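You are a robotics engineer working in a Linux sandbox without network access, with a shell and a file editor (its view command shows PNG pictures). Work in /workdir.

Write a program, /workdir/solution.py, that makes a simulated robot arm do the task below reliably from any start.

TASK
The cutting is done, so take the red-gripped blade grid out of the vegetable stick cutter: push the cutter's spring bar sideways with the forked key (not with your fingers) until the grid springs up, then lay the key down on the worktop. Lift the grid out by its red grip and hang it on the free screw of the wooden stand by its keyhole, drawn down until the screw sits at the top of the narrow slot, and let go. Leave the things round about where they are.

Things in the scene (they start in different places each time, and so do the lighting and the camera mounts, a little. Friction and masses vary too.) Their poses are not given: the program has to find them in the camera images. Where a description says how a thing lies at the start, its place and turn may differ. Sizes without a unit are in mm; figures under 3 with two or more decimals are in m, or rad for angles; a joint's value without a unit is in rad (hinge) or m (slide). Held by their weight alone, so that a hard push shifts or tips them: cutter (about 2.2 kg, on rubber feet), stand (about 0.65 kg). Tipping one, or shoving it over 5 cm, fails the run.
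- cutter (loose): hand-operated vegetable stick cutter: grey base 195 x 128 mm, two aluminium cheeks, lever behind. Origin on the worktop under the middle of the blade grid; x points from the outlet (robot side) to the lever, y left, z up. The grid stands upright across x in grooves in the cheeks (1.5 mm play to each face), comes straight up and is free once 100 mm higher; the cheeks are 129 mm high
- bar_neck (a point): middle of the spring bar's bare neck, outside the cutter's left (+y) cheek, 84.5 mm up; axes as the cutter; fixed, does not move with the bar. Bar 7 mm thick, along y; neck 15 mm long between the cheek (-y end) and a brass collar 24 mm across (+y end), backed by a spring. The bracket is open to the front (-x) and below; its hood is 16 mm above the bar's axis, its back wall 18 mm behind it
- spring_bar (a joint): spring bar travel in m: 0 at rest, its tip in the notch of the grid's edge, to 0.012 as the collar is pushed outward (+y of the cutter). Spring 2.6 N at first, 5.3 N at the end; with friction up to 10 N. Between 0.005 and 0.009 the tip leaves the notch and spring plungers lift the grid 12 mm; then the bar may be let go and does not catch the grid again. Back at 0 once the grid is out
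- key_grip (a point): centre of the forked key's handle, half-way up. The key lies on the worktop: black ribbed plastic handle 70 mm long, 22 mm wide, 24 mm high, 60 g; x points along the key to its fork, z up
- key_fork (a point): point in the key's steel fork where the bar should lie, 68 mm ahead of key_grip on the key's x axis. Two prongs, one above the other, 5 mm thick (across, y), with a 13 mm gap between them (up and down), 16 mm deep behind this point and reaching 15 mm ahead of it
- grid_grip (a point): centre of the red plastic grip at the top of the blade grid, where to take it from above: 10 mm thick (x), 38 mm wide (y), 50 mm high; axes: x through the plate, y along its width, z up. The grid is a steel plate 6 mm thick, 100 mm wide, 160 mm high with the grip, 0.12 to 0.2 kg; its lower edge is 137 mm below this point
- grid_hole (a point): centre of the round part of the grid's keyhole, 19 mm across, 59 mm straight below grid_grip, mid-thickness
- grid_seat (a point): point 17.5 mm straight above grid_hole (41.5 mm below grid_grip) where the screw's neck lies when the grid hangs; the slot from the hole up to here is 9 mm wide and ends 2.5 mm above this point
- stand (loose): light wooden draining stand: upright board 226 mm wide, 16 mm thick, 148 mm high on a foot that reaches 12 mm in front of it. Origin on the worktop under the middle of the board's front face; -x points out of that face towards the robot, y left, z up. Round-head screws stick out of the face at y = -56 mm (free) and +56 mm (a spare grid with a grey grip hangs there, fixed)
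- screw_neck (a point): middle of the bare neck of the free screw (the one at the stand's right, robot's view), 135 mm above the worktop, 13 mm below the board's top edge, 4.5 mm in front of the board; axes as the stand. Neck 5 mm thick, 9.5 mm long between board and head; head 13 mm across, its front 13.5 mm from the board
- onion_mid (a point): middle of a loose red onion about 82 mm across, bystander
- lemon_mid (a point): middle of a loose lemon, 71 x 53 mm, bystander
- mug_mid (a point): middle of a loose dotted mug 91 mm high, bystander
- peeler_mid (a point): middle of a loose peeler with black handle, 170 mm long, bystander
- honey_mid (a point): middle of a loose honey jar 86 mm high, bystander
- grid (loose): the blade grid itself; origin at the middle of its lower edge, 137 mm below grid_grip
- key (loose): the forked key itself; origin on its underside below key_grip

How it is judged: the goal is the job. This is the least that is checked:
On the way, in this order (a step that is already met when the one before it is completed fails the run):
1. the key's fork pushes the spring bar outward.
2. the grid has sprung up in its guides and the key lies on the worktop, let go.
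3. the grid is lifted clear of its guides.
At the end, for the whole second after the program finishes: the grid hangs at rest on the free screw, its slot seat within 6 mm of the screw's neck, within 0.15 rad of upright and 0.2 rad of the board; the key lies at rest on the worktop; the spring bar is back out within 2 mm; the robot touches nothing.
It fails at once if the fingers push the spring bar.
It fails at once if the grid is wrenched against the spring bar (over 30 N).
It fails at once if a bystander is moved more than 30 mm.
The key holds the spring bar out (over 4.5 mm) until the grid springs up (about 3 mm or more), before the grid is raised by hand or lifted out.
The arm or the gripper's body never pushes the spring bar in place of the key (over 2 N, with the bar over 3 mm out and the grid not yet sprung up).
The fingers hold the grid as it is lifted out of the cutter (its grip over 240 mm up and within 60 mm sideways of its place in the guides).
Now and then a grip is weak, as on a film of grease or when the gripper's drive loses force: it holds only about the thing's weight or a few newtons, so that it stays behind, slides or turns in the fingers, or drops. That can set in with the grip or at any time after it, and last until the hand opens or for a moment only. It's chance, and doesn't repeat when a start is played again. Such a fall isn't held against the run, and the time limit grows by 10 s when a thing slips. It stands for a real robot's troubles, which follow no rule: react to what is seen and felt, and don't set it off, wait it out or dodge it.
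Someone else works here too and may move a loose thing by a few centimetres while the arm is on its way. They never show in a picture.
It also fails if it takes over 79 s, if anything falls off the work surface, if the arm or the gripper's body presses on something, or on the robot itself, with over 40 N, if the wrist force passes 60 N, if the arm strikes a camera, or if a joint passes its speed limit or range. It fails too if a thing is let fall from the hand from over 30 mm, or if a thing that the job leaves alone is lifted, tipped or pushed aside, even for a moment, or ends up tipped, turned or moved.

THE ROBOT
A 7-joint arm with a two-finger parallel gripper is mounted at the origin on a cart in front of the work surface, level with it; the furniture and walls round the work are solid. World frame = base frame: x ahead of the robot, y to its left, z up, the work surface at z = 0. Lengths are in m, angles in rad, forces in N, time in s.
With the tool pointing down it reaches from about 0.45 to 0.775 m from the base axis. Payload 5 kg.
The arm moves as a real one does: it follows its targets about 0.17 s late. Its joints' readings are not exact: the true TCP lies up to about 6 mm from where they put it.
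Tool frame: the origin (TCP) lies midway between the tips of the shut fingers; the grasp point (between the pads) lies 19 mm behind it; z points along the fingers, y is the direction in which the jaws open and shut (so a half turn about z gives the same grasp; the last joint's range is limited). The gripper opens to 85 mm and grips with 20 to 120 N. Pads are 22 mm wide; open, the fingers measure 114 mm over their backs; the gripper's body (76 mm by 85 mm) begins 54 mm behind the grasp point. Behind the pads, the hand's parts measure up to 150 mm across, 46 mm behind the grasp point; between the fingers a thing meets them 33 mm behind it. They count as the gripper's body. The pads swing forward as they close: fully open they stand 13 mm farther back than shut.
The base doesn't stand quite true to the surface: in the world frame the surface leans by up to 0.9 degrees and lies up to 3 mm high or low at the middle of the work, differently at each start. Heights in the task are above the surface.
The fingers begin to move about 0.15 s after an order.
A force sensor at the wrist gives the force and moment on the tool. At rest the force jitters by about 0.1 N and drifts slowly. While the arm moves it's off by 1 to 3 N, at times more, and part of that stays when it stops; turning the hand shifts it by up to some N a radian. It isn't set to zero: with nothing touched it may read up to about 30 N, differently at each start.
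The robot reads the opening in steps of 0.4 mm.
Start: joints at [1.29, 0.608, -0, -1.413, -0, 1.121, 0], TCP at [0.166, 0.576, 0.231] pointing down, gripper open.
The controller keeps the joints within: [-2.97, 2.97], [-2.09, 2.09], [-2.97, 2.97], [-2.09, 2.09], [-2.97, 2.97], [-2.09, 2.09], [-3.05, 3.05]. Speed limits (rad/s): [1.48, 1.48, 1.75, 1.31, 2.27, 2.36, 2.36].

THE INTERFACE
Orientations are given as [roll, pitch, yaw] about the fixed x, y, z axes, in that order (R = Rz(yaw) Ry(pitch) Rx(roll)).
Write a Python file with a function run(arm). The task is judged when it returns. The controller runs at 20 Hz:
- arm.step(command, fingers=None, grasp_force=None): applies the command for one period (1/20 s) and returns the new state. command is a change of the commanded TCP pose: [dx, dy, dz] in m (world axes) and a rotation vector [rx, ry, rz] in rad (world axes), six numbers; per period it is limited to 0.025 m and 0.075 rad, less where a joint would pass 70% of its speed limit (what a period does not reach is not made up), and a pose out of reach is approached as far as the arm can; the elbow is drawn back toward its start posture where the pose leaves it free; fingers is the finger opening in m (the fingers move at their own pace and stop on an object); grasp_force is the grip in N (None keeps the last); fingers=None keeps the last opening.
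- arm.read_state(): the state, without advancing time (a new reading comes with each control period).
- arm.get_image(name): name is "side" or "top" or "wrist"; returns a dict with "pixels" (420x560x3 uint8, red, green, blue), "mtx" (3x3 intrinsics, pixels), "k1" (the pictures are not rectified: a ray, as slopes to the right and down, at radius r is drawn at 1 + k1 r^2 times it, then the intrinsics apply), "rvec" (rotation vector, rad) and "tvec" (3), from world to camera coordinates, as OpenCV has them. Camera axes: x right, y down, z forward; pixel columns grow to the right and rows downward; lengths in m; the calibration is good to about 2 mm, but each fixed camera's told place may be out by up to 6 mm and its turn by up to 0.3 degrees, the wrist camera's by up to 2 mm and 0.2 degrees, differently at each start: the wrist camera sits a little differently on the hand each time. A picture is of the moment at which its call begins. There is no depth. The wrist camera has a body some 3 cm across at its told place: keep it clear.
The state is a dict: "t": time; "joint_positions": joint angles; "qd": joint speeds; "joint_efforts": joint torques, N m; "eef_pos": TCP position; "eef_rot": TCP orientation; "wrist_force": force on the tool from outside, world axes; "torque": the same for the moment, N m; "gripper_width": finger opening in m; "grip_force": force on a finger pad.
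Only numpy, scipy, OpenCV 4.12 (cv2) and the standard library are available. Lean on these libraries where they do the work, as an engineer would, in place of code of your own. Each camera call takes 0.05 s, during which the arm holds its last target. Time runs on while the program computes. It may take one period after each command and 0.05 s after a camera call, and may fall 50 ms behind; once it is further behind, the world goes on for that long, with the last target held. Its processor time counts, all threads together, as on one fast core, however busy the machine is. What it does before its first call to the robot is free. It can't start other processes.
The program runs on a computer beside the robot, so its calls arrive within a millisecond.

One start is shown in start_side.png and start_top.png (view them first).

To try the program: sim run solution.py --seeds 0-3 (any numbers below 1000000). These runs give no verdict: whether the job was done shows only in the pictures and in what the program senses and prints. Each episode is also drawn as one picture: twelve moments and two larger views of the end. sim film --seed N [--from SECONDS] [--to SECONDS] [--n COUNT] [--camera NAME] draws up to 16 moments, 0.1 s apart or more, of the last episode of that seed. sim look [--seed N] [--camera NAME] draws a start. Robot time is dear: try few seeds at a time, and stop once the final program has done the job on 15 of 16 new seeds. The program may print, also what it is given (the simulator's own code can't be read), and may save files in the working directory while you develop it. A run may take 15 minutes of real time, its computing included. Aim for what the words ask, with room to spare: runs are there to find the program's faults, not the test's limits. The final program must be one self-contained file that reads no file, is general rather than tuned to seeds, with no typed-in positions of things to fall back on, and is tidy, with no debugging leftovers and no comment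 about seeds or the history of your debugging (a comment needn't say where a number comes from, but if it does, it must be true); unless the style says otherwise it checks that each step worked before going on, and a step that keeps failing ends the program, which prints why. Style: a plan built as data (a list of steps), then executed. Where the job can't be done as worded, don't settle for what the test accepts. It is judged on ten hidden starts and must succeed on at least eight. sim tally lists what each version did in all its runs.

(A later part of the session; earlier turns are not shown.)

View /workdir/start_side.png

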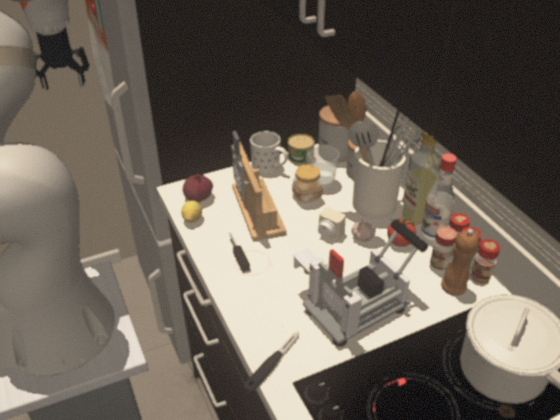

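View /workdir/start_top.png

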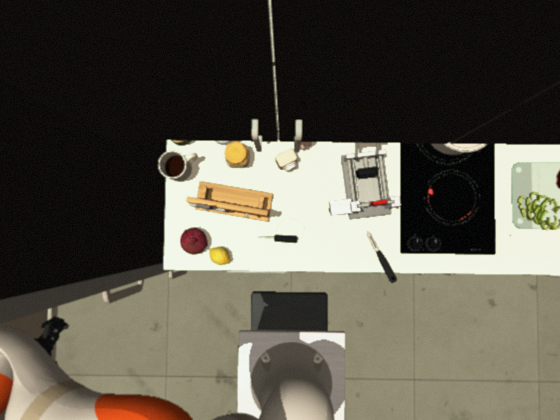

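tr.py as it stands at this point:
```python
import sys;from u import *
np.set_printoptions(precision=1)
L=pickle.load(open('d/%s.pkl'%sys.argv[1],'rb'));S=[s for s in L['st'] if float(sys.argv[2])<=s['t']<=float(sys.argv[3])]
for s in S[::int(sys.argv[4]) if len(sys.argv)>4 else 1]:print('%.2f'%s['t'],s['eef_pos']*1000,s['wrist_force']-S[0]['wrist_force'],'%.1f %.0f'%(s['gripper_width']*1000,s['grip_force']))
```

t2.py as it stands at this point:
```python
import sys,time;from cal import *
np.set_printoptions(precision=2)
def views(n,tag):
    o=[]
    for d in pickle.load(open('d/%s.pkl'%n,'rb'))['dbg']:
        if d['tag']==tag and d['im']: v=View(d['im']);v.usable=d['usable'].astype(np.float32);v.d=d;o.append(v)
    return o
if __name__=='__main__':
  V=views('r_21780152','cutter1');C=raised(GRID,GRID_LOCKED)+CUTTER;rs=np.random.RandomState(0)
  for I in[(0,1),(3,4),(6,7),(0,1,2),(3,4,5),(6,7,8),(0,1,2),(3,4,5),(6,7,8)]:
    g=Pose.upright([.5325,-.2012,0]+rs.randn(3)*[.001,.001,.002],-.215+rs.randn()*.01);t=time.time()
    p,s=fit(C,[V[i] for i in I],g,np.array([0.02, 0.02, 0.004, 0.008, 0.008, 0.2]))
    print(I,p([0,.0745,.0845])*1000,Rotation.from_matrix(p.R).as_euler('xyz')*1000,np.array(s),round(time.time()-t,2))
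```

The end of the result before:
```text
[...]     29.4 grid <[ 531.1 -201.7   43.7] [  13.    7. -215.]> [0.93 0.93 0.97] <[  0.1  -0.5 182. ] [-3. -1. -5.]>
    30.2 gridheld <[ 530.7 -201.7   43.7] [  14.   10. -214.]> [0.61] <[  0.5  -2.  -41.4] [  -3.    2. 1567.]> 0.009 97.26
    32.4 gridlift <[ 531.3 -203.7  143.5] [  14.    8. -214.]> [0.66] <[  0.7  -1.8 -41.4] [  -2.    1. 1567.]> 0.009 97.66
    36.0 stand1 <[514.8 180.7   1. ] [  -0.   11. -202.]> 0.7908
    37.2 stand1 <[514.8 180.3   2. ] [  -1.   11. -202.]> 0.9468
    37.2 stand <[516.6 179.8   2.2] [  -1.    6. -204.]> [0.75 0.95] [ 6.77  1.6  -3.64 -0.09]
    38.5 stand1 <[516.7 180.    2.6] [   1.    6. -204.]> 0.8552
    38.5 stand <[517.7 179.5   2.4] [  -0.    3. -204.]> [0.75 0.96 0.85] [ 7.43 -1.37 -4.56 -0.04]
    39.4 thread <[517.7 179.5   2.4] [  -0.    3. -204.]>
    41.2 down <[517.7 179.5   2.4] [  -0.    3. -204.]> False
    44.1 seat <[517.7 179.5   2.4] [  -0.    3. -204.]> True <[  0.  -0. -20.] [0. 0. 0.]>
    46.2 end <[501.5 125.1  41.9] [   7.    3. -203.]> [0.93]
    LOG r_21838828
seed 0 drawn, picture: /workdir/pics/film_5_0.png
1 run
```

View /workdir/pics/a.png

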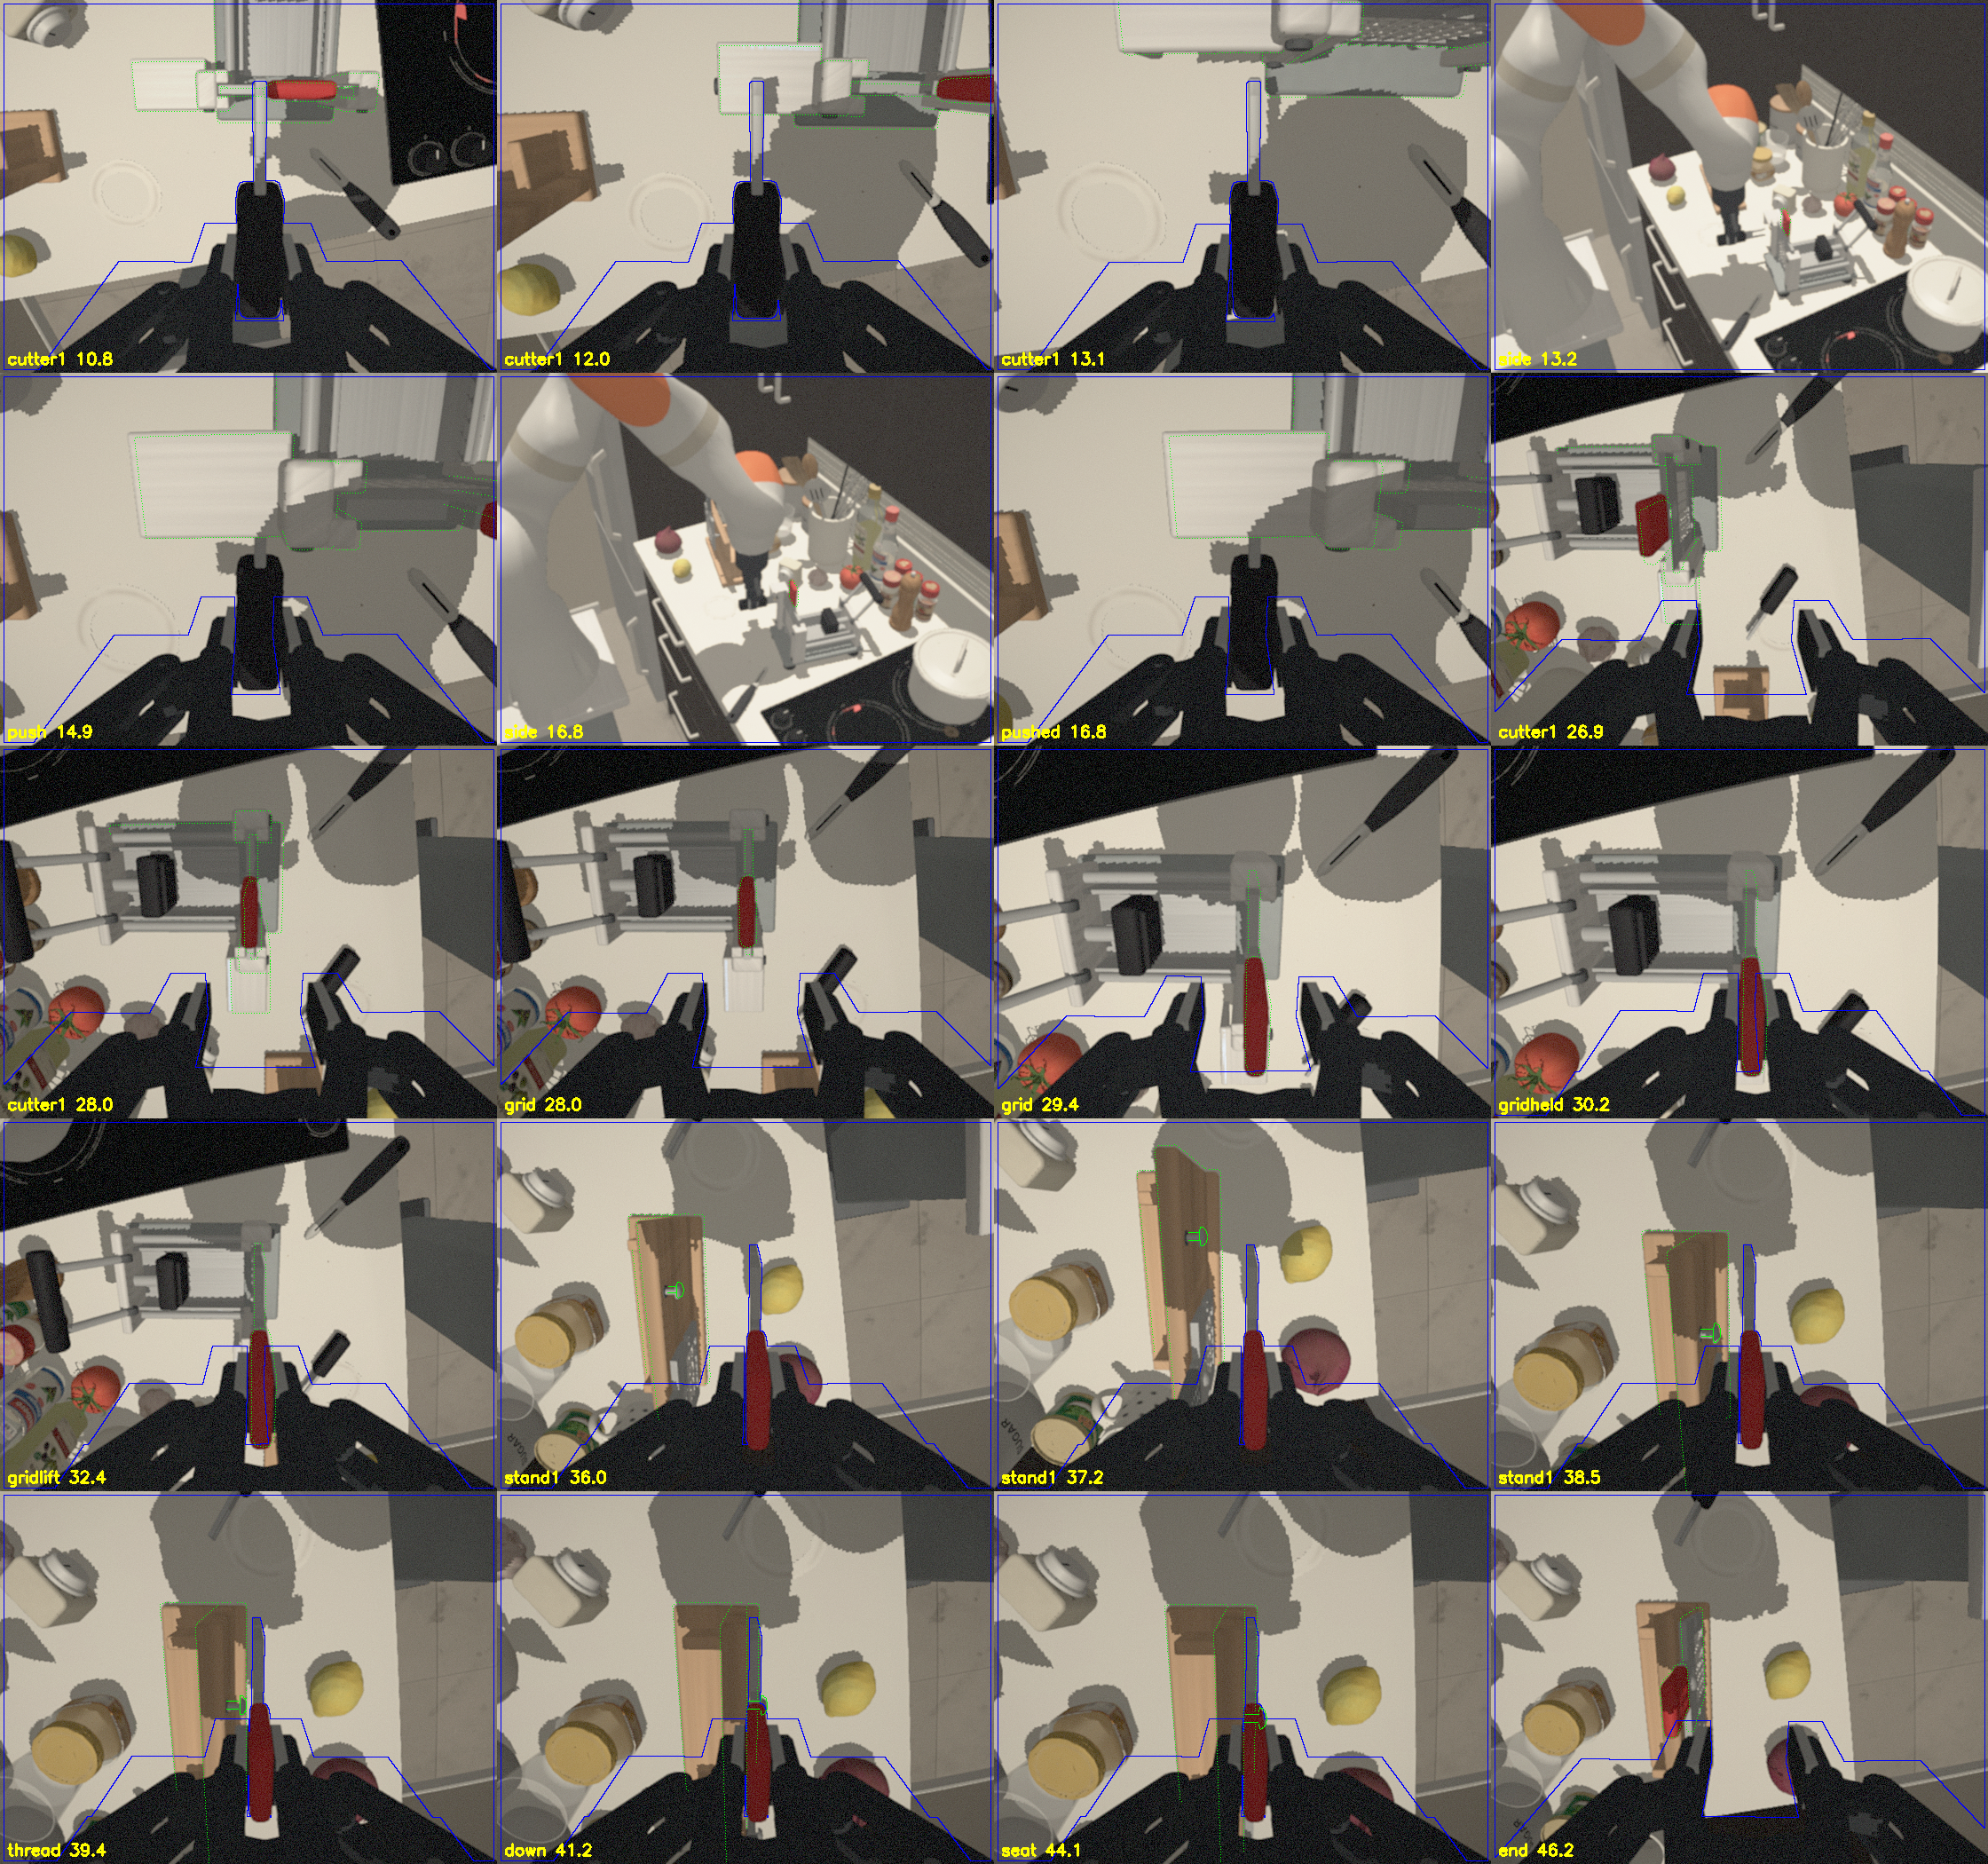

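```bash
cd /workdir; python3 tr.py r_21838828 13.2 17.5 2; echo; python3 tr.py r_21838828 29.4 32.4 3;echo; python3 tr.py r_21838828 39.4 45 2; python3 -c "
from t2 import *
V=views('r_21838828','side');W=views('r_21838828','stand1');E=views('r_21838828','end')
grid([zoom(v.d['im'],300,215,70,70,8) for v in V]+[zoom(E[0].d['im'],140,120,140,140,4)]+[zoom(W[2].d['im'],220,120,140,140,4),zoom(W[2].d['im'],220,250,140,140,4),zoom(W[0].d['im'],130,100,140,140,4)],3)"
```

View /workdir/pics/a.png

View /workdir/pics/film_5_0.png

```text
13.30 [ 440.5 -107.3   78. ] [0. 0. 0.] 19.9 103
13.40 [ 441.  -107.2   78. ] [-0.4  0.3 -0. ] 19.9 103
13.50 [ 442.8 -107.3   78.3] [-0.8  0.5 -0.1] 19.9 103
13.60 [ 445.7 -107.4   78.6] [-0.2  0.2 -0.4] 19.9 103
13.70 [ 449.  -107.5   78.8] [-0.2  0.  -0.2] 19.9 103
13.80 [ 452.4 -107.7   78.9] [-0.4 -0.3  0.4] 19.9 103
13.90 [ 455.9 -108.    78.9] [-0.7  0.1  0.1] 19.9 103
14.00 [ 459.3 -108.5   78.9] [-0.4  0.7  0.5] 19.9 103
14.10 [ 462.8 -109.1   78.9] [-0.5  0.6  0.4] 19.9 103
14.20 [ 466.1 -109.8   78.9] [-0.3  0.4 -0. ] 19.9 103
14.30 [ 469.6 -110.7   78.8] [-0.2  0.5  0. ] 19.9 103
14.40 [ 472.9 -111.6   78.8] [ 0.1 -0.5 -0.2] 19.9 103
14.50 [ 476.2 -112.7   78.7] [0.1 0.6 0.3] 19.9 103
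14.60 [ 479.1 -113.6   78.6] [ 0.1  0.2 -0.2] 19.9 103
14.70 [ 480.7 -114.1   78.6] [ 0.1  0.3 -0.5] 19.9 103
14.80 [ 481.2 -114.3   78.6] [-0.1  0.2 -0.1] 19.9 103
14.90 [ 481.4 -114.4   78.6] [-0.2  0.1 -0.2] 19.9 103
15.05 [ 481.5 -114.4   78.6] [-0.2  0.1 -0. ] 19.9 103
15.15 [ 481.6 -114.    78.6] [-0.6  0.2 -0.2] 19.9 103
15.25 [ 481.8 -113.2   78.6] [-0.1  0.2 -0.1] 19.9 103
15.35 [ 482.  -112.2   78.6] [-0.  -0.2 -0.4] 19.9 103
15.45 [ 482.3 -111.    78.6] [ 0.   0.2 -0. ] 19.9 103
15.55 [ 482.5 -109.9   78.5] [-0.3 -0.4 -0.4] 19.9 103
15.65 [ 482.8 -108.7   78.6] [ 0.4 -0.3 -0.4] 19.9 103
15.75 [ 483.  -107.7   78.5] [-0.1 -2.9 -0.5] 19.9 103
15.85 [ 483.2 -106.6   78.5] [-0.8 -3.2 -0.5] 19.9 103
15.95 [ 483.5 -105.5   78.5] [-0.8 -3.1 -0.5] 19.9 103
16.05 [ 483.7 -104.3   78.5] [-0.9 -3.8 -0.3] 19.9 103
16.15 [ 484.  -103.2   78.5] [-0.9 -3.9 -0.6] 19.9 103
16.25 [ 484.2 -102.    78.5] [-1.  -4.4 -0.2] 19.9 103
16.35 [ 484.4 -100.9   78.5] [-1.3 -4.6 -0.1] 19.9 103
16.45 [ 484.6 -100.2   78.5] [-1.3 -4.2 -0.4] 19.9 103
16.55 [484.7 -99.8  78.5] [-1.1 -4.1 -0.5] 19.9 103
16.65 [484.7 -99.7  78.5] [-1.1 -4.2 -0.4] 19.9 103
16.85 [484.7 -99.6  78.5] [-1.1 -4.  -0.5] 19.9 103
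16.95 [ 484.6 -100.1   78.5] [-0.9 -4.  -0.7] 19.9 103
17.05 [ 484.2 -102.1   78.5] [-0.5 -2.5 -0.2] 19.9 103
17.15 [ 483.6 -105.    78.5] [-0.2  0.8  0.4] 19.9 103
17.25 [ 482.8 -108.5   78.6] [-0.2  0.   0.1] 19.9 103
17.35 [ 482.1 -111.7   78.6] [-0.1 -0.3 -0.5] 19.9 103
17.45 [ 481.7 -113.5   78.6] [-0.3 -0.3 -0.4] 19.9 103

29.49 [ 533.4 -203.6  163.1] [0. 0. 0.] 49.9 0
29.64 [ 533.4 -203.6  163.1] [ 0.1 -0.1 -0.3] 44.2 0
29.79 [ 533.4 -203.6  163. ] [-0.  -0.  -0.2] 21.8 0
29.94 [ 533.4 -203.6  163.1] [-0.1  0.1  0.4] 9.0 97
30.09 [ 533.4 -203.6  163.1] [-0.1  0.1  0.3] 9.0 97
30.29 [ 533.4 -203.6  163.1] [ 0.   0.3 -1.4] 9.0 97
30.44 [ 533.3 -203.6  164.7] [ 0.5 -0.1 -3.9] 9.0 97
30.59 [ 533.3 -203.6  169.8] [ 0.7  0.5 -4. ] 9.0 97
30.74 [ 533.4 -203.7  178.2] [-0.4  2.3 -3.6] 9.0 97
30.89 [ 533.5 -203.9  188.2] [-0.1  1.6 -3.5] 9.0 97
31.04 [ 533.5 -204.   198.5] [ 0.5  2.4 -4.3] 9.0 97
31.19 [ 533.6 -204.2  208.8] [ 0.5  2.6 -2. ] 9.0 98
31.34 [ 533.6 -204.4  219.2] [ 0.3  2.4 -1.8] 9.0 98
31.49 [ 533.7 -204.5  229.5] [-0.2  2.5 -1.8] 9.0 98
31.64 [ 533.7 -204.7  239.9] [ 0.3  3.4 -1.8] 9.0 98
31.79 [ 533.8 -205.1  249.9] [ 0.4  0.3 -1.8] 9.0 98
31.94 [ 533.8 -205.3  257.5] [-0.  -0.2 -1.8] 9.0 98
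32.09 [ 533.8 -205.4  261.6] [-0.   0.2 -1.7] 9.0 98
32.24 [ 533.8 -205.4  262.7] [-0.1  0.1 -1.9] 9.0 98

39.42 [487.1 129.4 179. ] [0. 0. 0.] 9.0 98
39.52 [487.3 129.3 179. ] [-0.1  0.1 -0.1] 9.0 98
39.62 [487.9 129.2 179. ] [0.4 0.3 0.1] 9.0 98
39.73 [488.8 129.  179. ] [ 0.3 -0.1  0.1] 9.0 98
39.83 [489.9 128.8 179. ] [-0.  -0.3 -0.1] 9.0 98
39.92 [491.1 128.6 179. ] [ 0.2 -0.1  0.1] 9.0 98
40.02 [492.2 128.3 179. ] [ 0.2  0.1 -0.4] 9.0 98
40.12 [493.4 128.1 179. ] [ 0.  -0.1 -0.4] 9.0 98
40.23 [494.5 127.8 179. ] [ 0.  -0.2 -0. ] 9.0 98
40.33 [495.7 127.6 178.9] [ 0.2 -0.1 -0.4] 9.0 98
40.42 [496.8 127.3 178.9] [ 0.  -0.  -0.1] 9.0 98
40.52 [498.  127.1 178.9] [ 0.2 -0.2  0.2] 9.0 98
40.62 [499.2 126.9 178.9] [ 0.3  0.  -0.3] 9.0 98
40.73 [500.3 126.6 178.9] [ 0.1 -0.3  0.1] 9.0 98
40.83 [501.5 126.4 178.9] [ 0.  -0.  -0.2] 9.0 98
40.92 [502.3 126.2 178.9] [-0.  -0.1 -0.1] 9.0 98
41.02 [502.6 126.2 178.9] [-0.  0.  0.] 9.0 98
41.12 [502.7 126.2 178.9] [-0.1 -0.   0. ] 9.0 98
41.27 [502.7 126.1 178.9] [ 0.1 -0.1  0.1] 9.0 98
41.38 [502.8 126.1 178.7] [-0.  -0.2  0.1] 9.0 98
41.48 [502.8 126.1 177.7] [ 0.3  0.  -0.3] 9.0 98
41.58 [502.8 126.1 176.2] [ 0.2 -0.2  0.1] 9.0 98
41.67 [502.7 126.1 174.4] [ 0.1 -0.3 -0.1] 9.0 98
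41.77 [502.8 126.1 172.6] [ 0.  -0.3 -0. ] 9.0 98
41.88 [502.7 126.1 170.7] [ 0.2 -0.4  0.2] 9.0 98
41.98 [502.7 126.1 168.9] [ 0.4 -0.5 -0.2] 9.0 98
42.08 [502.7 126.1 167.3] [ 0.5 -0.1 -0.2] 9.0 98
42.17 [502.7 126.1 166.4] [ 0.6 -0.5 -0.3] 9.0 98
42.27 [502.7 126.1 166.1] [ 0.5 -0.5 -0.1] 9.0 98
42.38 [502.7 126.1 165.8] [ 0.4 -0.4  0. ] 9.0 98
42.48 [502.7 126.1 165.4] [ 0.4 -0.5 -0. ] 9.0 98
42.58 [502.7 126.1 165. ] [ 0.2 -0.5  0. ] 9.0 98
42.67 [502.7 126.1 164.5] [ 0.6 -0.4  0. ] 9.0 98
42.77 [502.7 126.1 164. ] [ 0.7 -0.4 -0.1] 9.0 98
42.88 [502.7 126.1 163.5] [ 0.6 -0.1  0.1] 9.0 98
42.98 [502.7 126.1 163.1] [ 0.4 -0.1  0. ] 9.0 98
43.08 [502.7 126.1 162.6] [ 0.5 -0.3  0.2] 9.0 98
43.17 [502.7 126.1 162.1] [ 0.6 -0.2  0.1] 9.0 98
43.27 [502.7 126.1 161.6] [ 0.5 -0.4  0.3] 9.0 98
43.38 [502.7 126.1 161.1] [ 0.4 -0.1 -0. ] 9.0 98
43.48 [502.7 126.1 160.6] [ 0.4 -0.2  0.1] 9.0 98
43.58 [502.7 126.1 160.1] [ 0.3 -0.2 -0.2] 9.0 98
43.67 [502.7 126.2 159.6] [ 0.4 -0.3  0.2] 9.0 98
43.77 [502.7 126.1 159.2] [ 0.1 -0.1  1.4] 9.0 98
43.88 [502.8 126.1 158.8] [-1.  -0.7  8.1] 9.0 99
43.98 [502.7 126.1 158.9] [-1.1 -0.6  6.3] 9.0 99
44.08 [502.8 126.1 159. ] [-0.6 -0.5  4.4] 9.0 99
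44.23 [502.7 126.1 159. ] [-0.3 -0.5  3.7] 9.0 99
44.33 [502.7 126.1 159. ] [ 0.2 -0.3  1.6] 14.6 0
44.42 [502.7 126.1 159. ] [ 0.1 -0.2  1.7] 29.6 0
44.52 [502.8 126.1 159. ] [ 0.2 -0.3  1.5] 39.8 0
44.62 [502.7 126.1 159. ] [ 0.1 -0.4  1.6] 40.1 0
44.73 [502.7 126.1 159. ] [ 0.2 -0.4  1.3] 40.1 0
44.83 [502.7 126.1 159.9] [0.  0.  0.4] 40.1 0
44.92 [502.6 126.1 163.9] [0.4 0.3 0.3] 40.1 0
```

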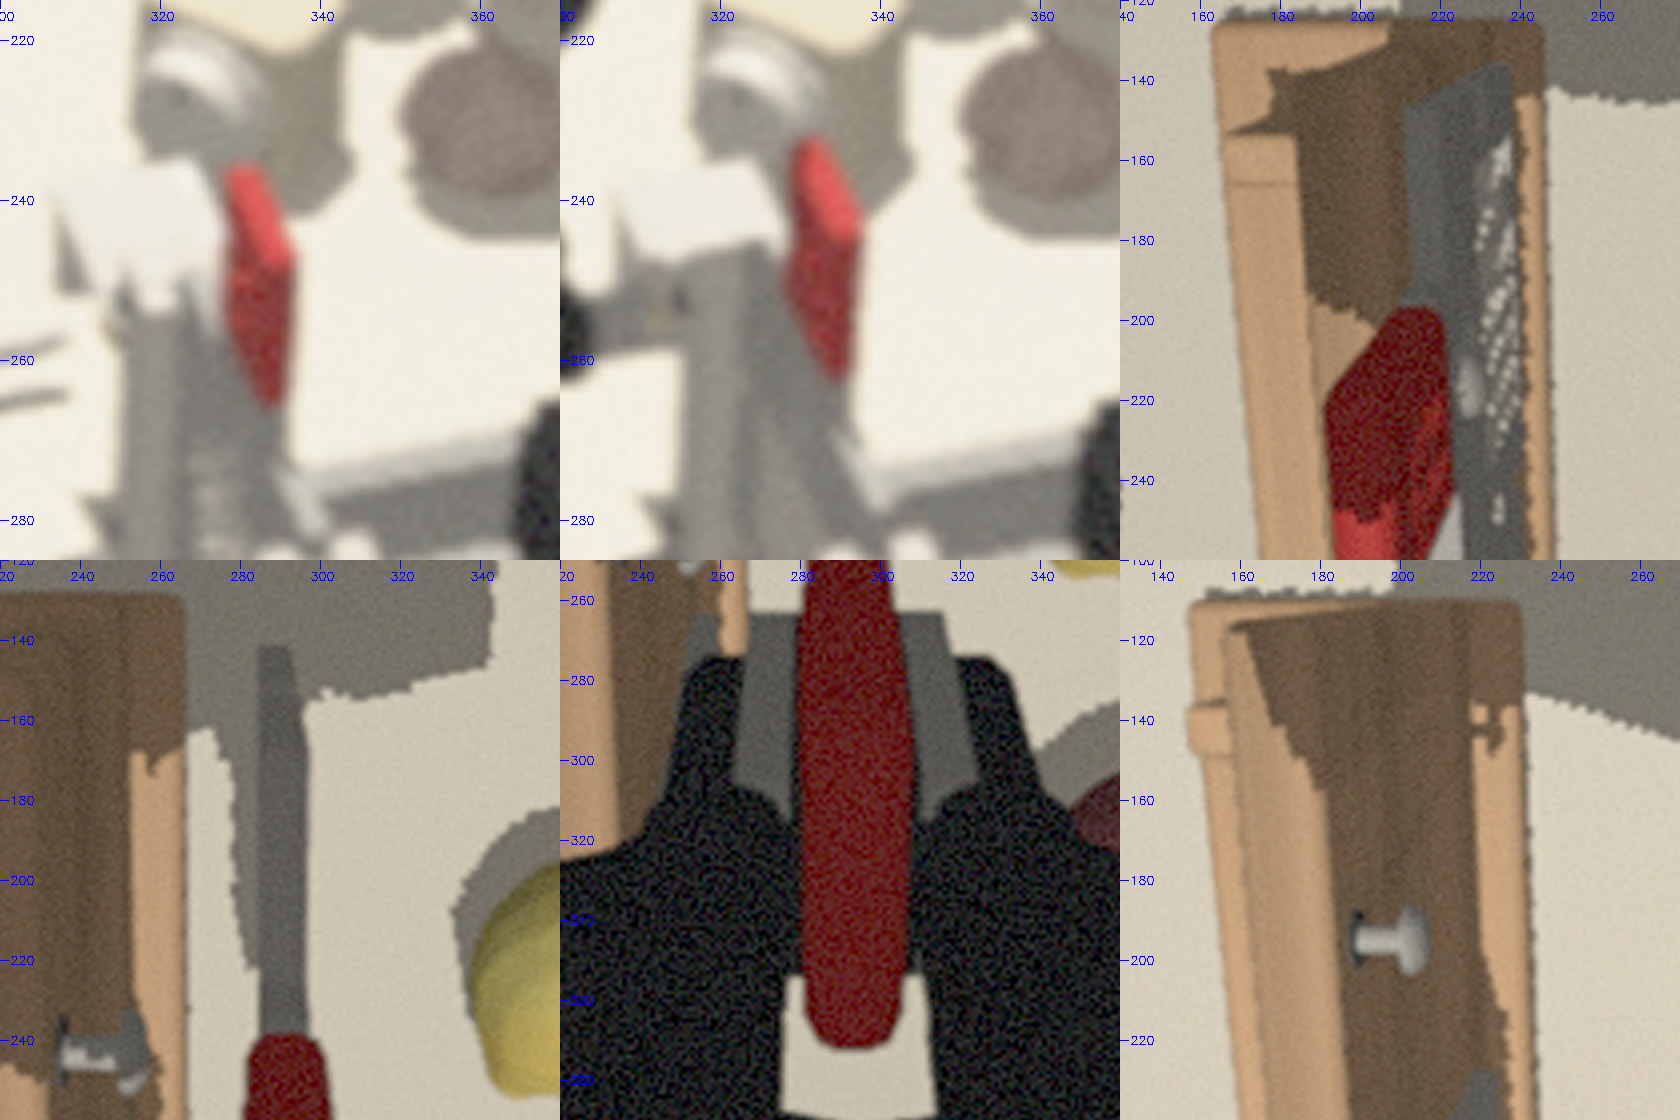

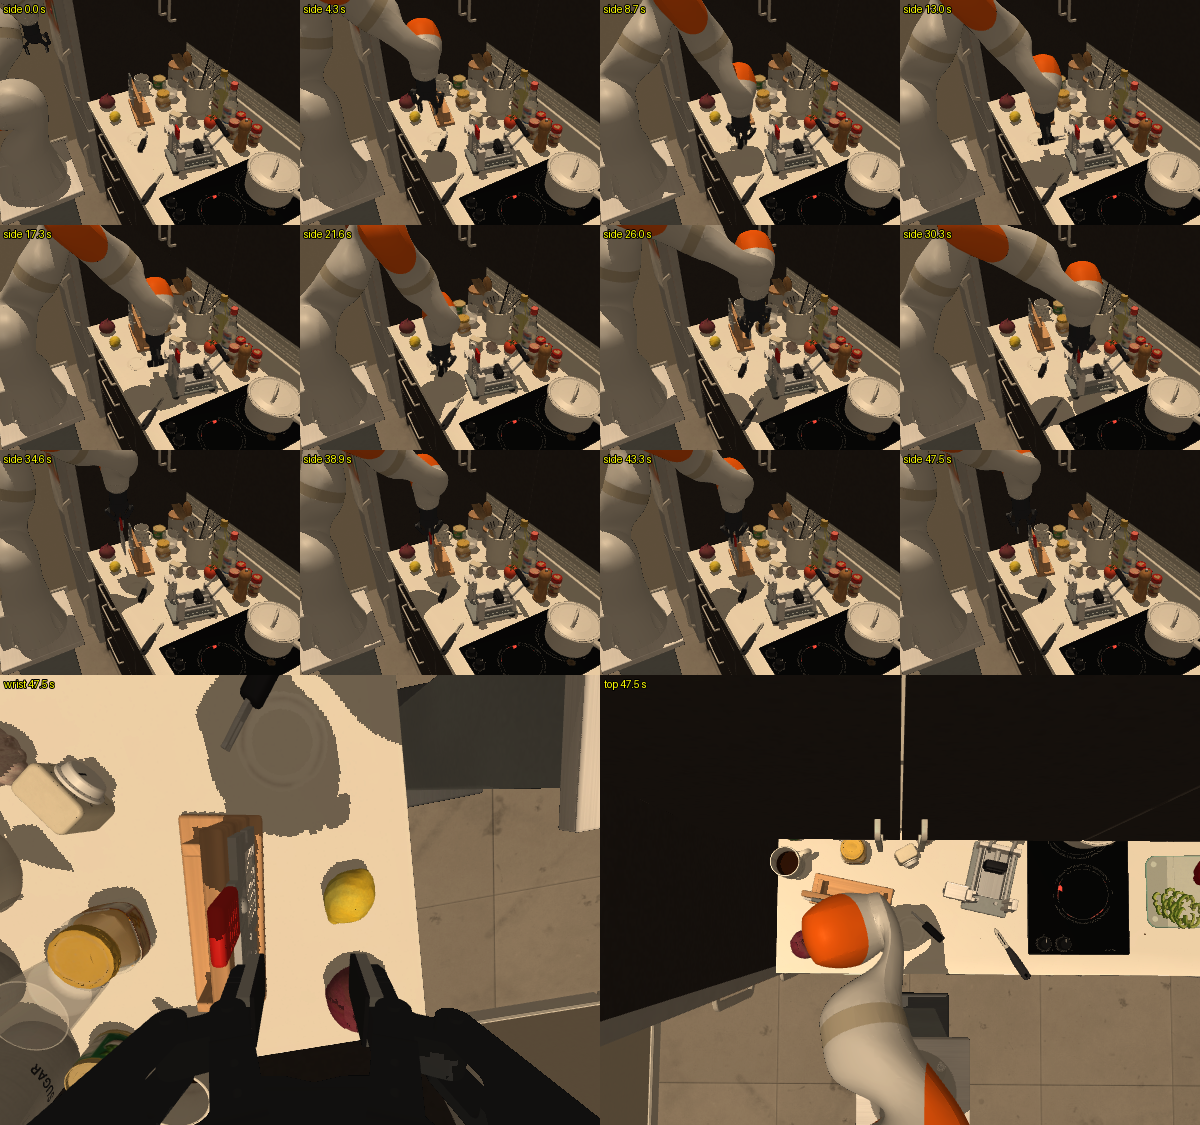

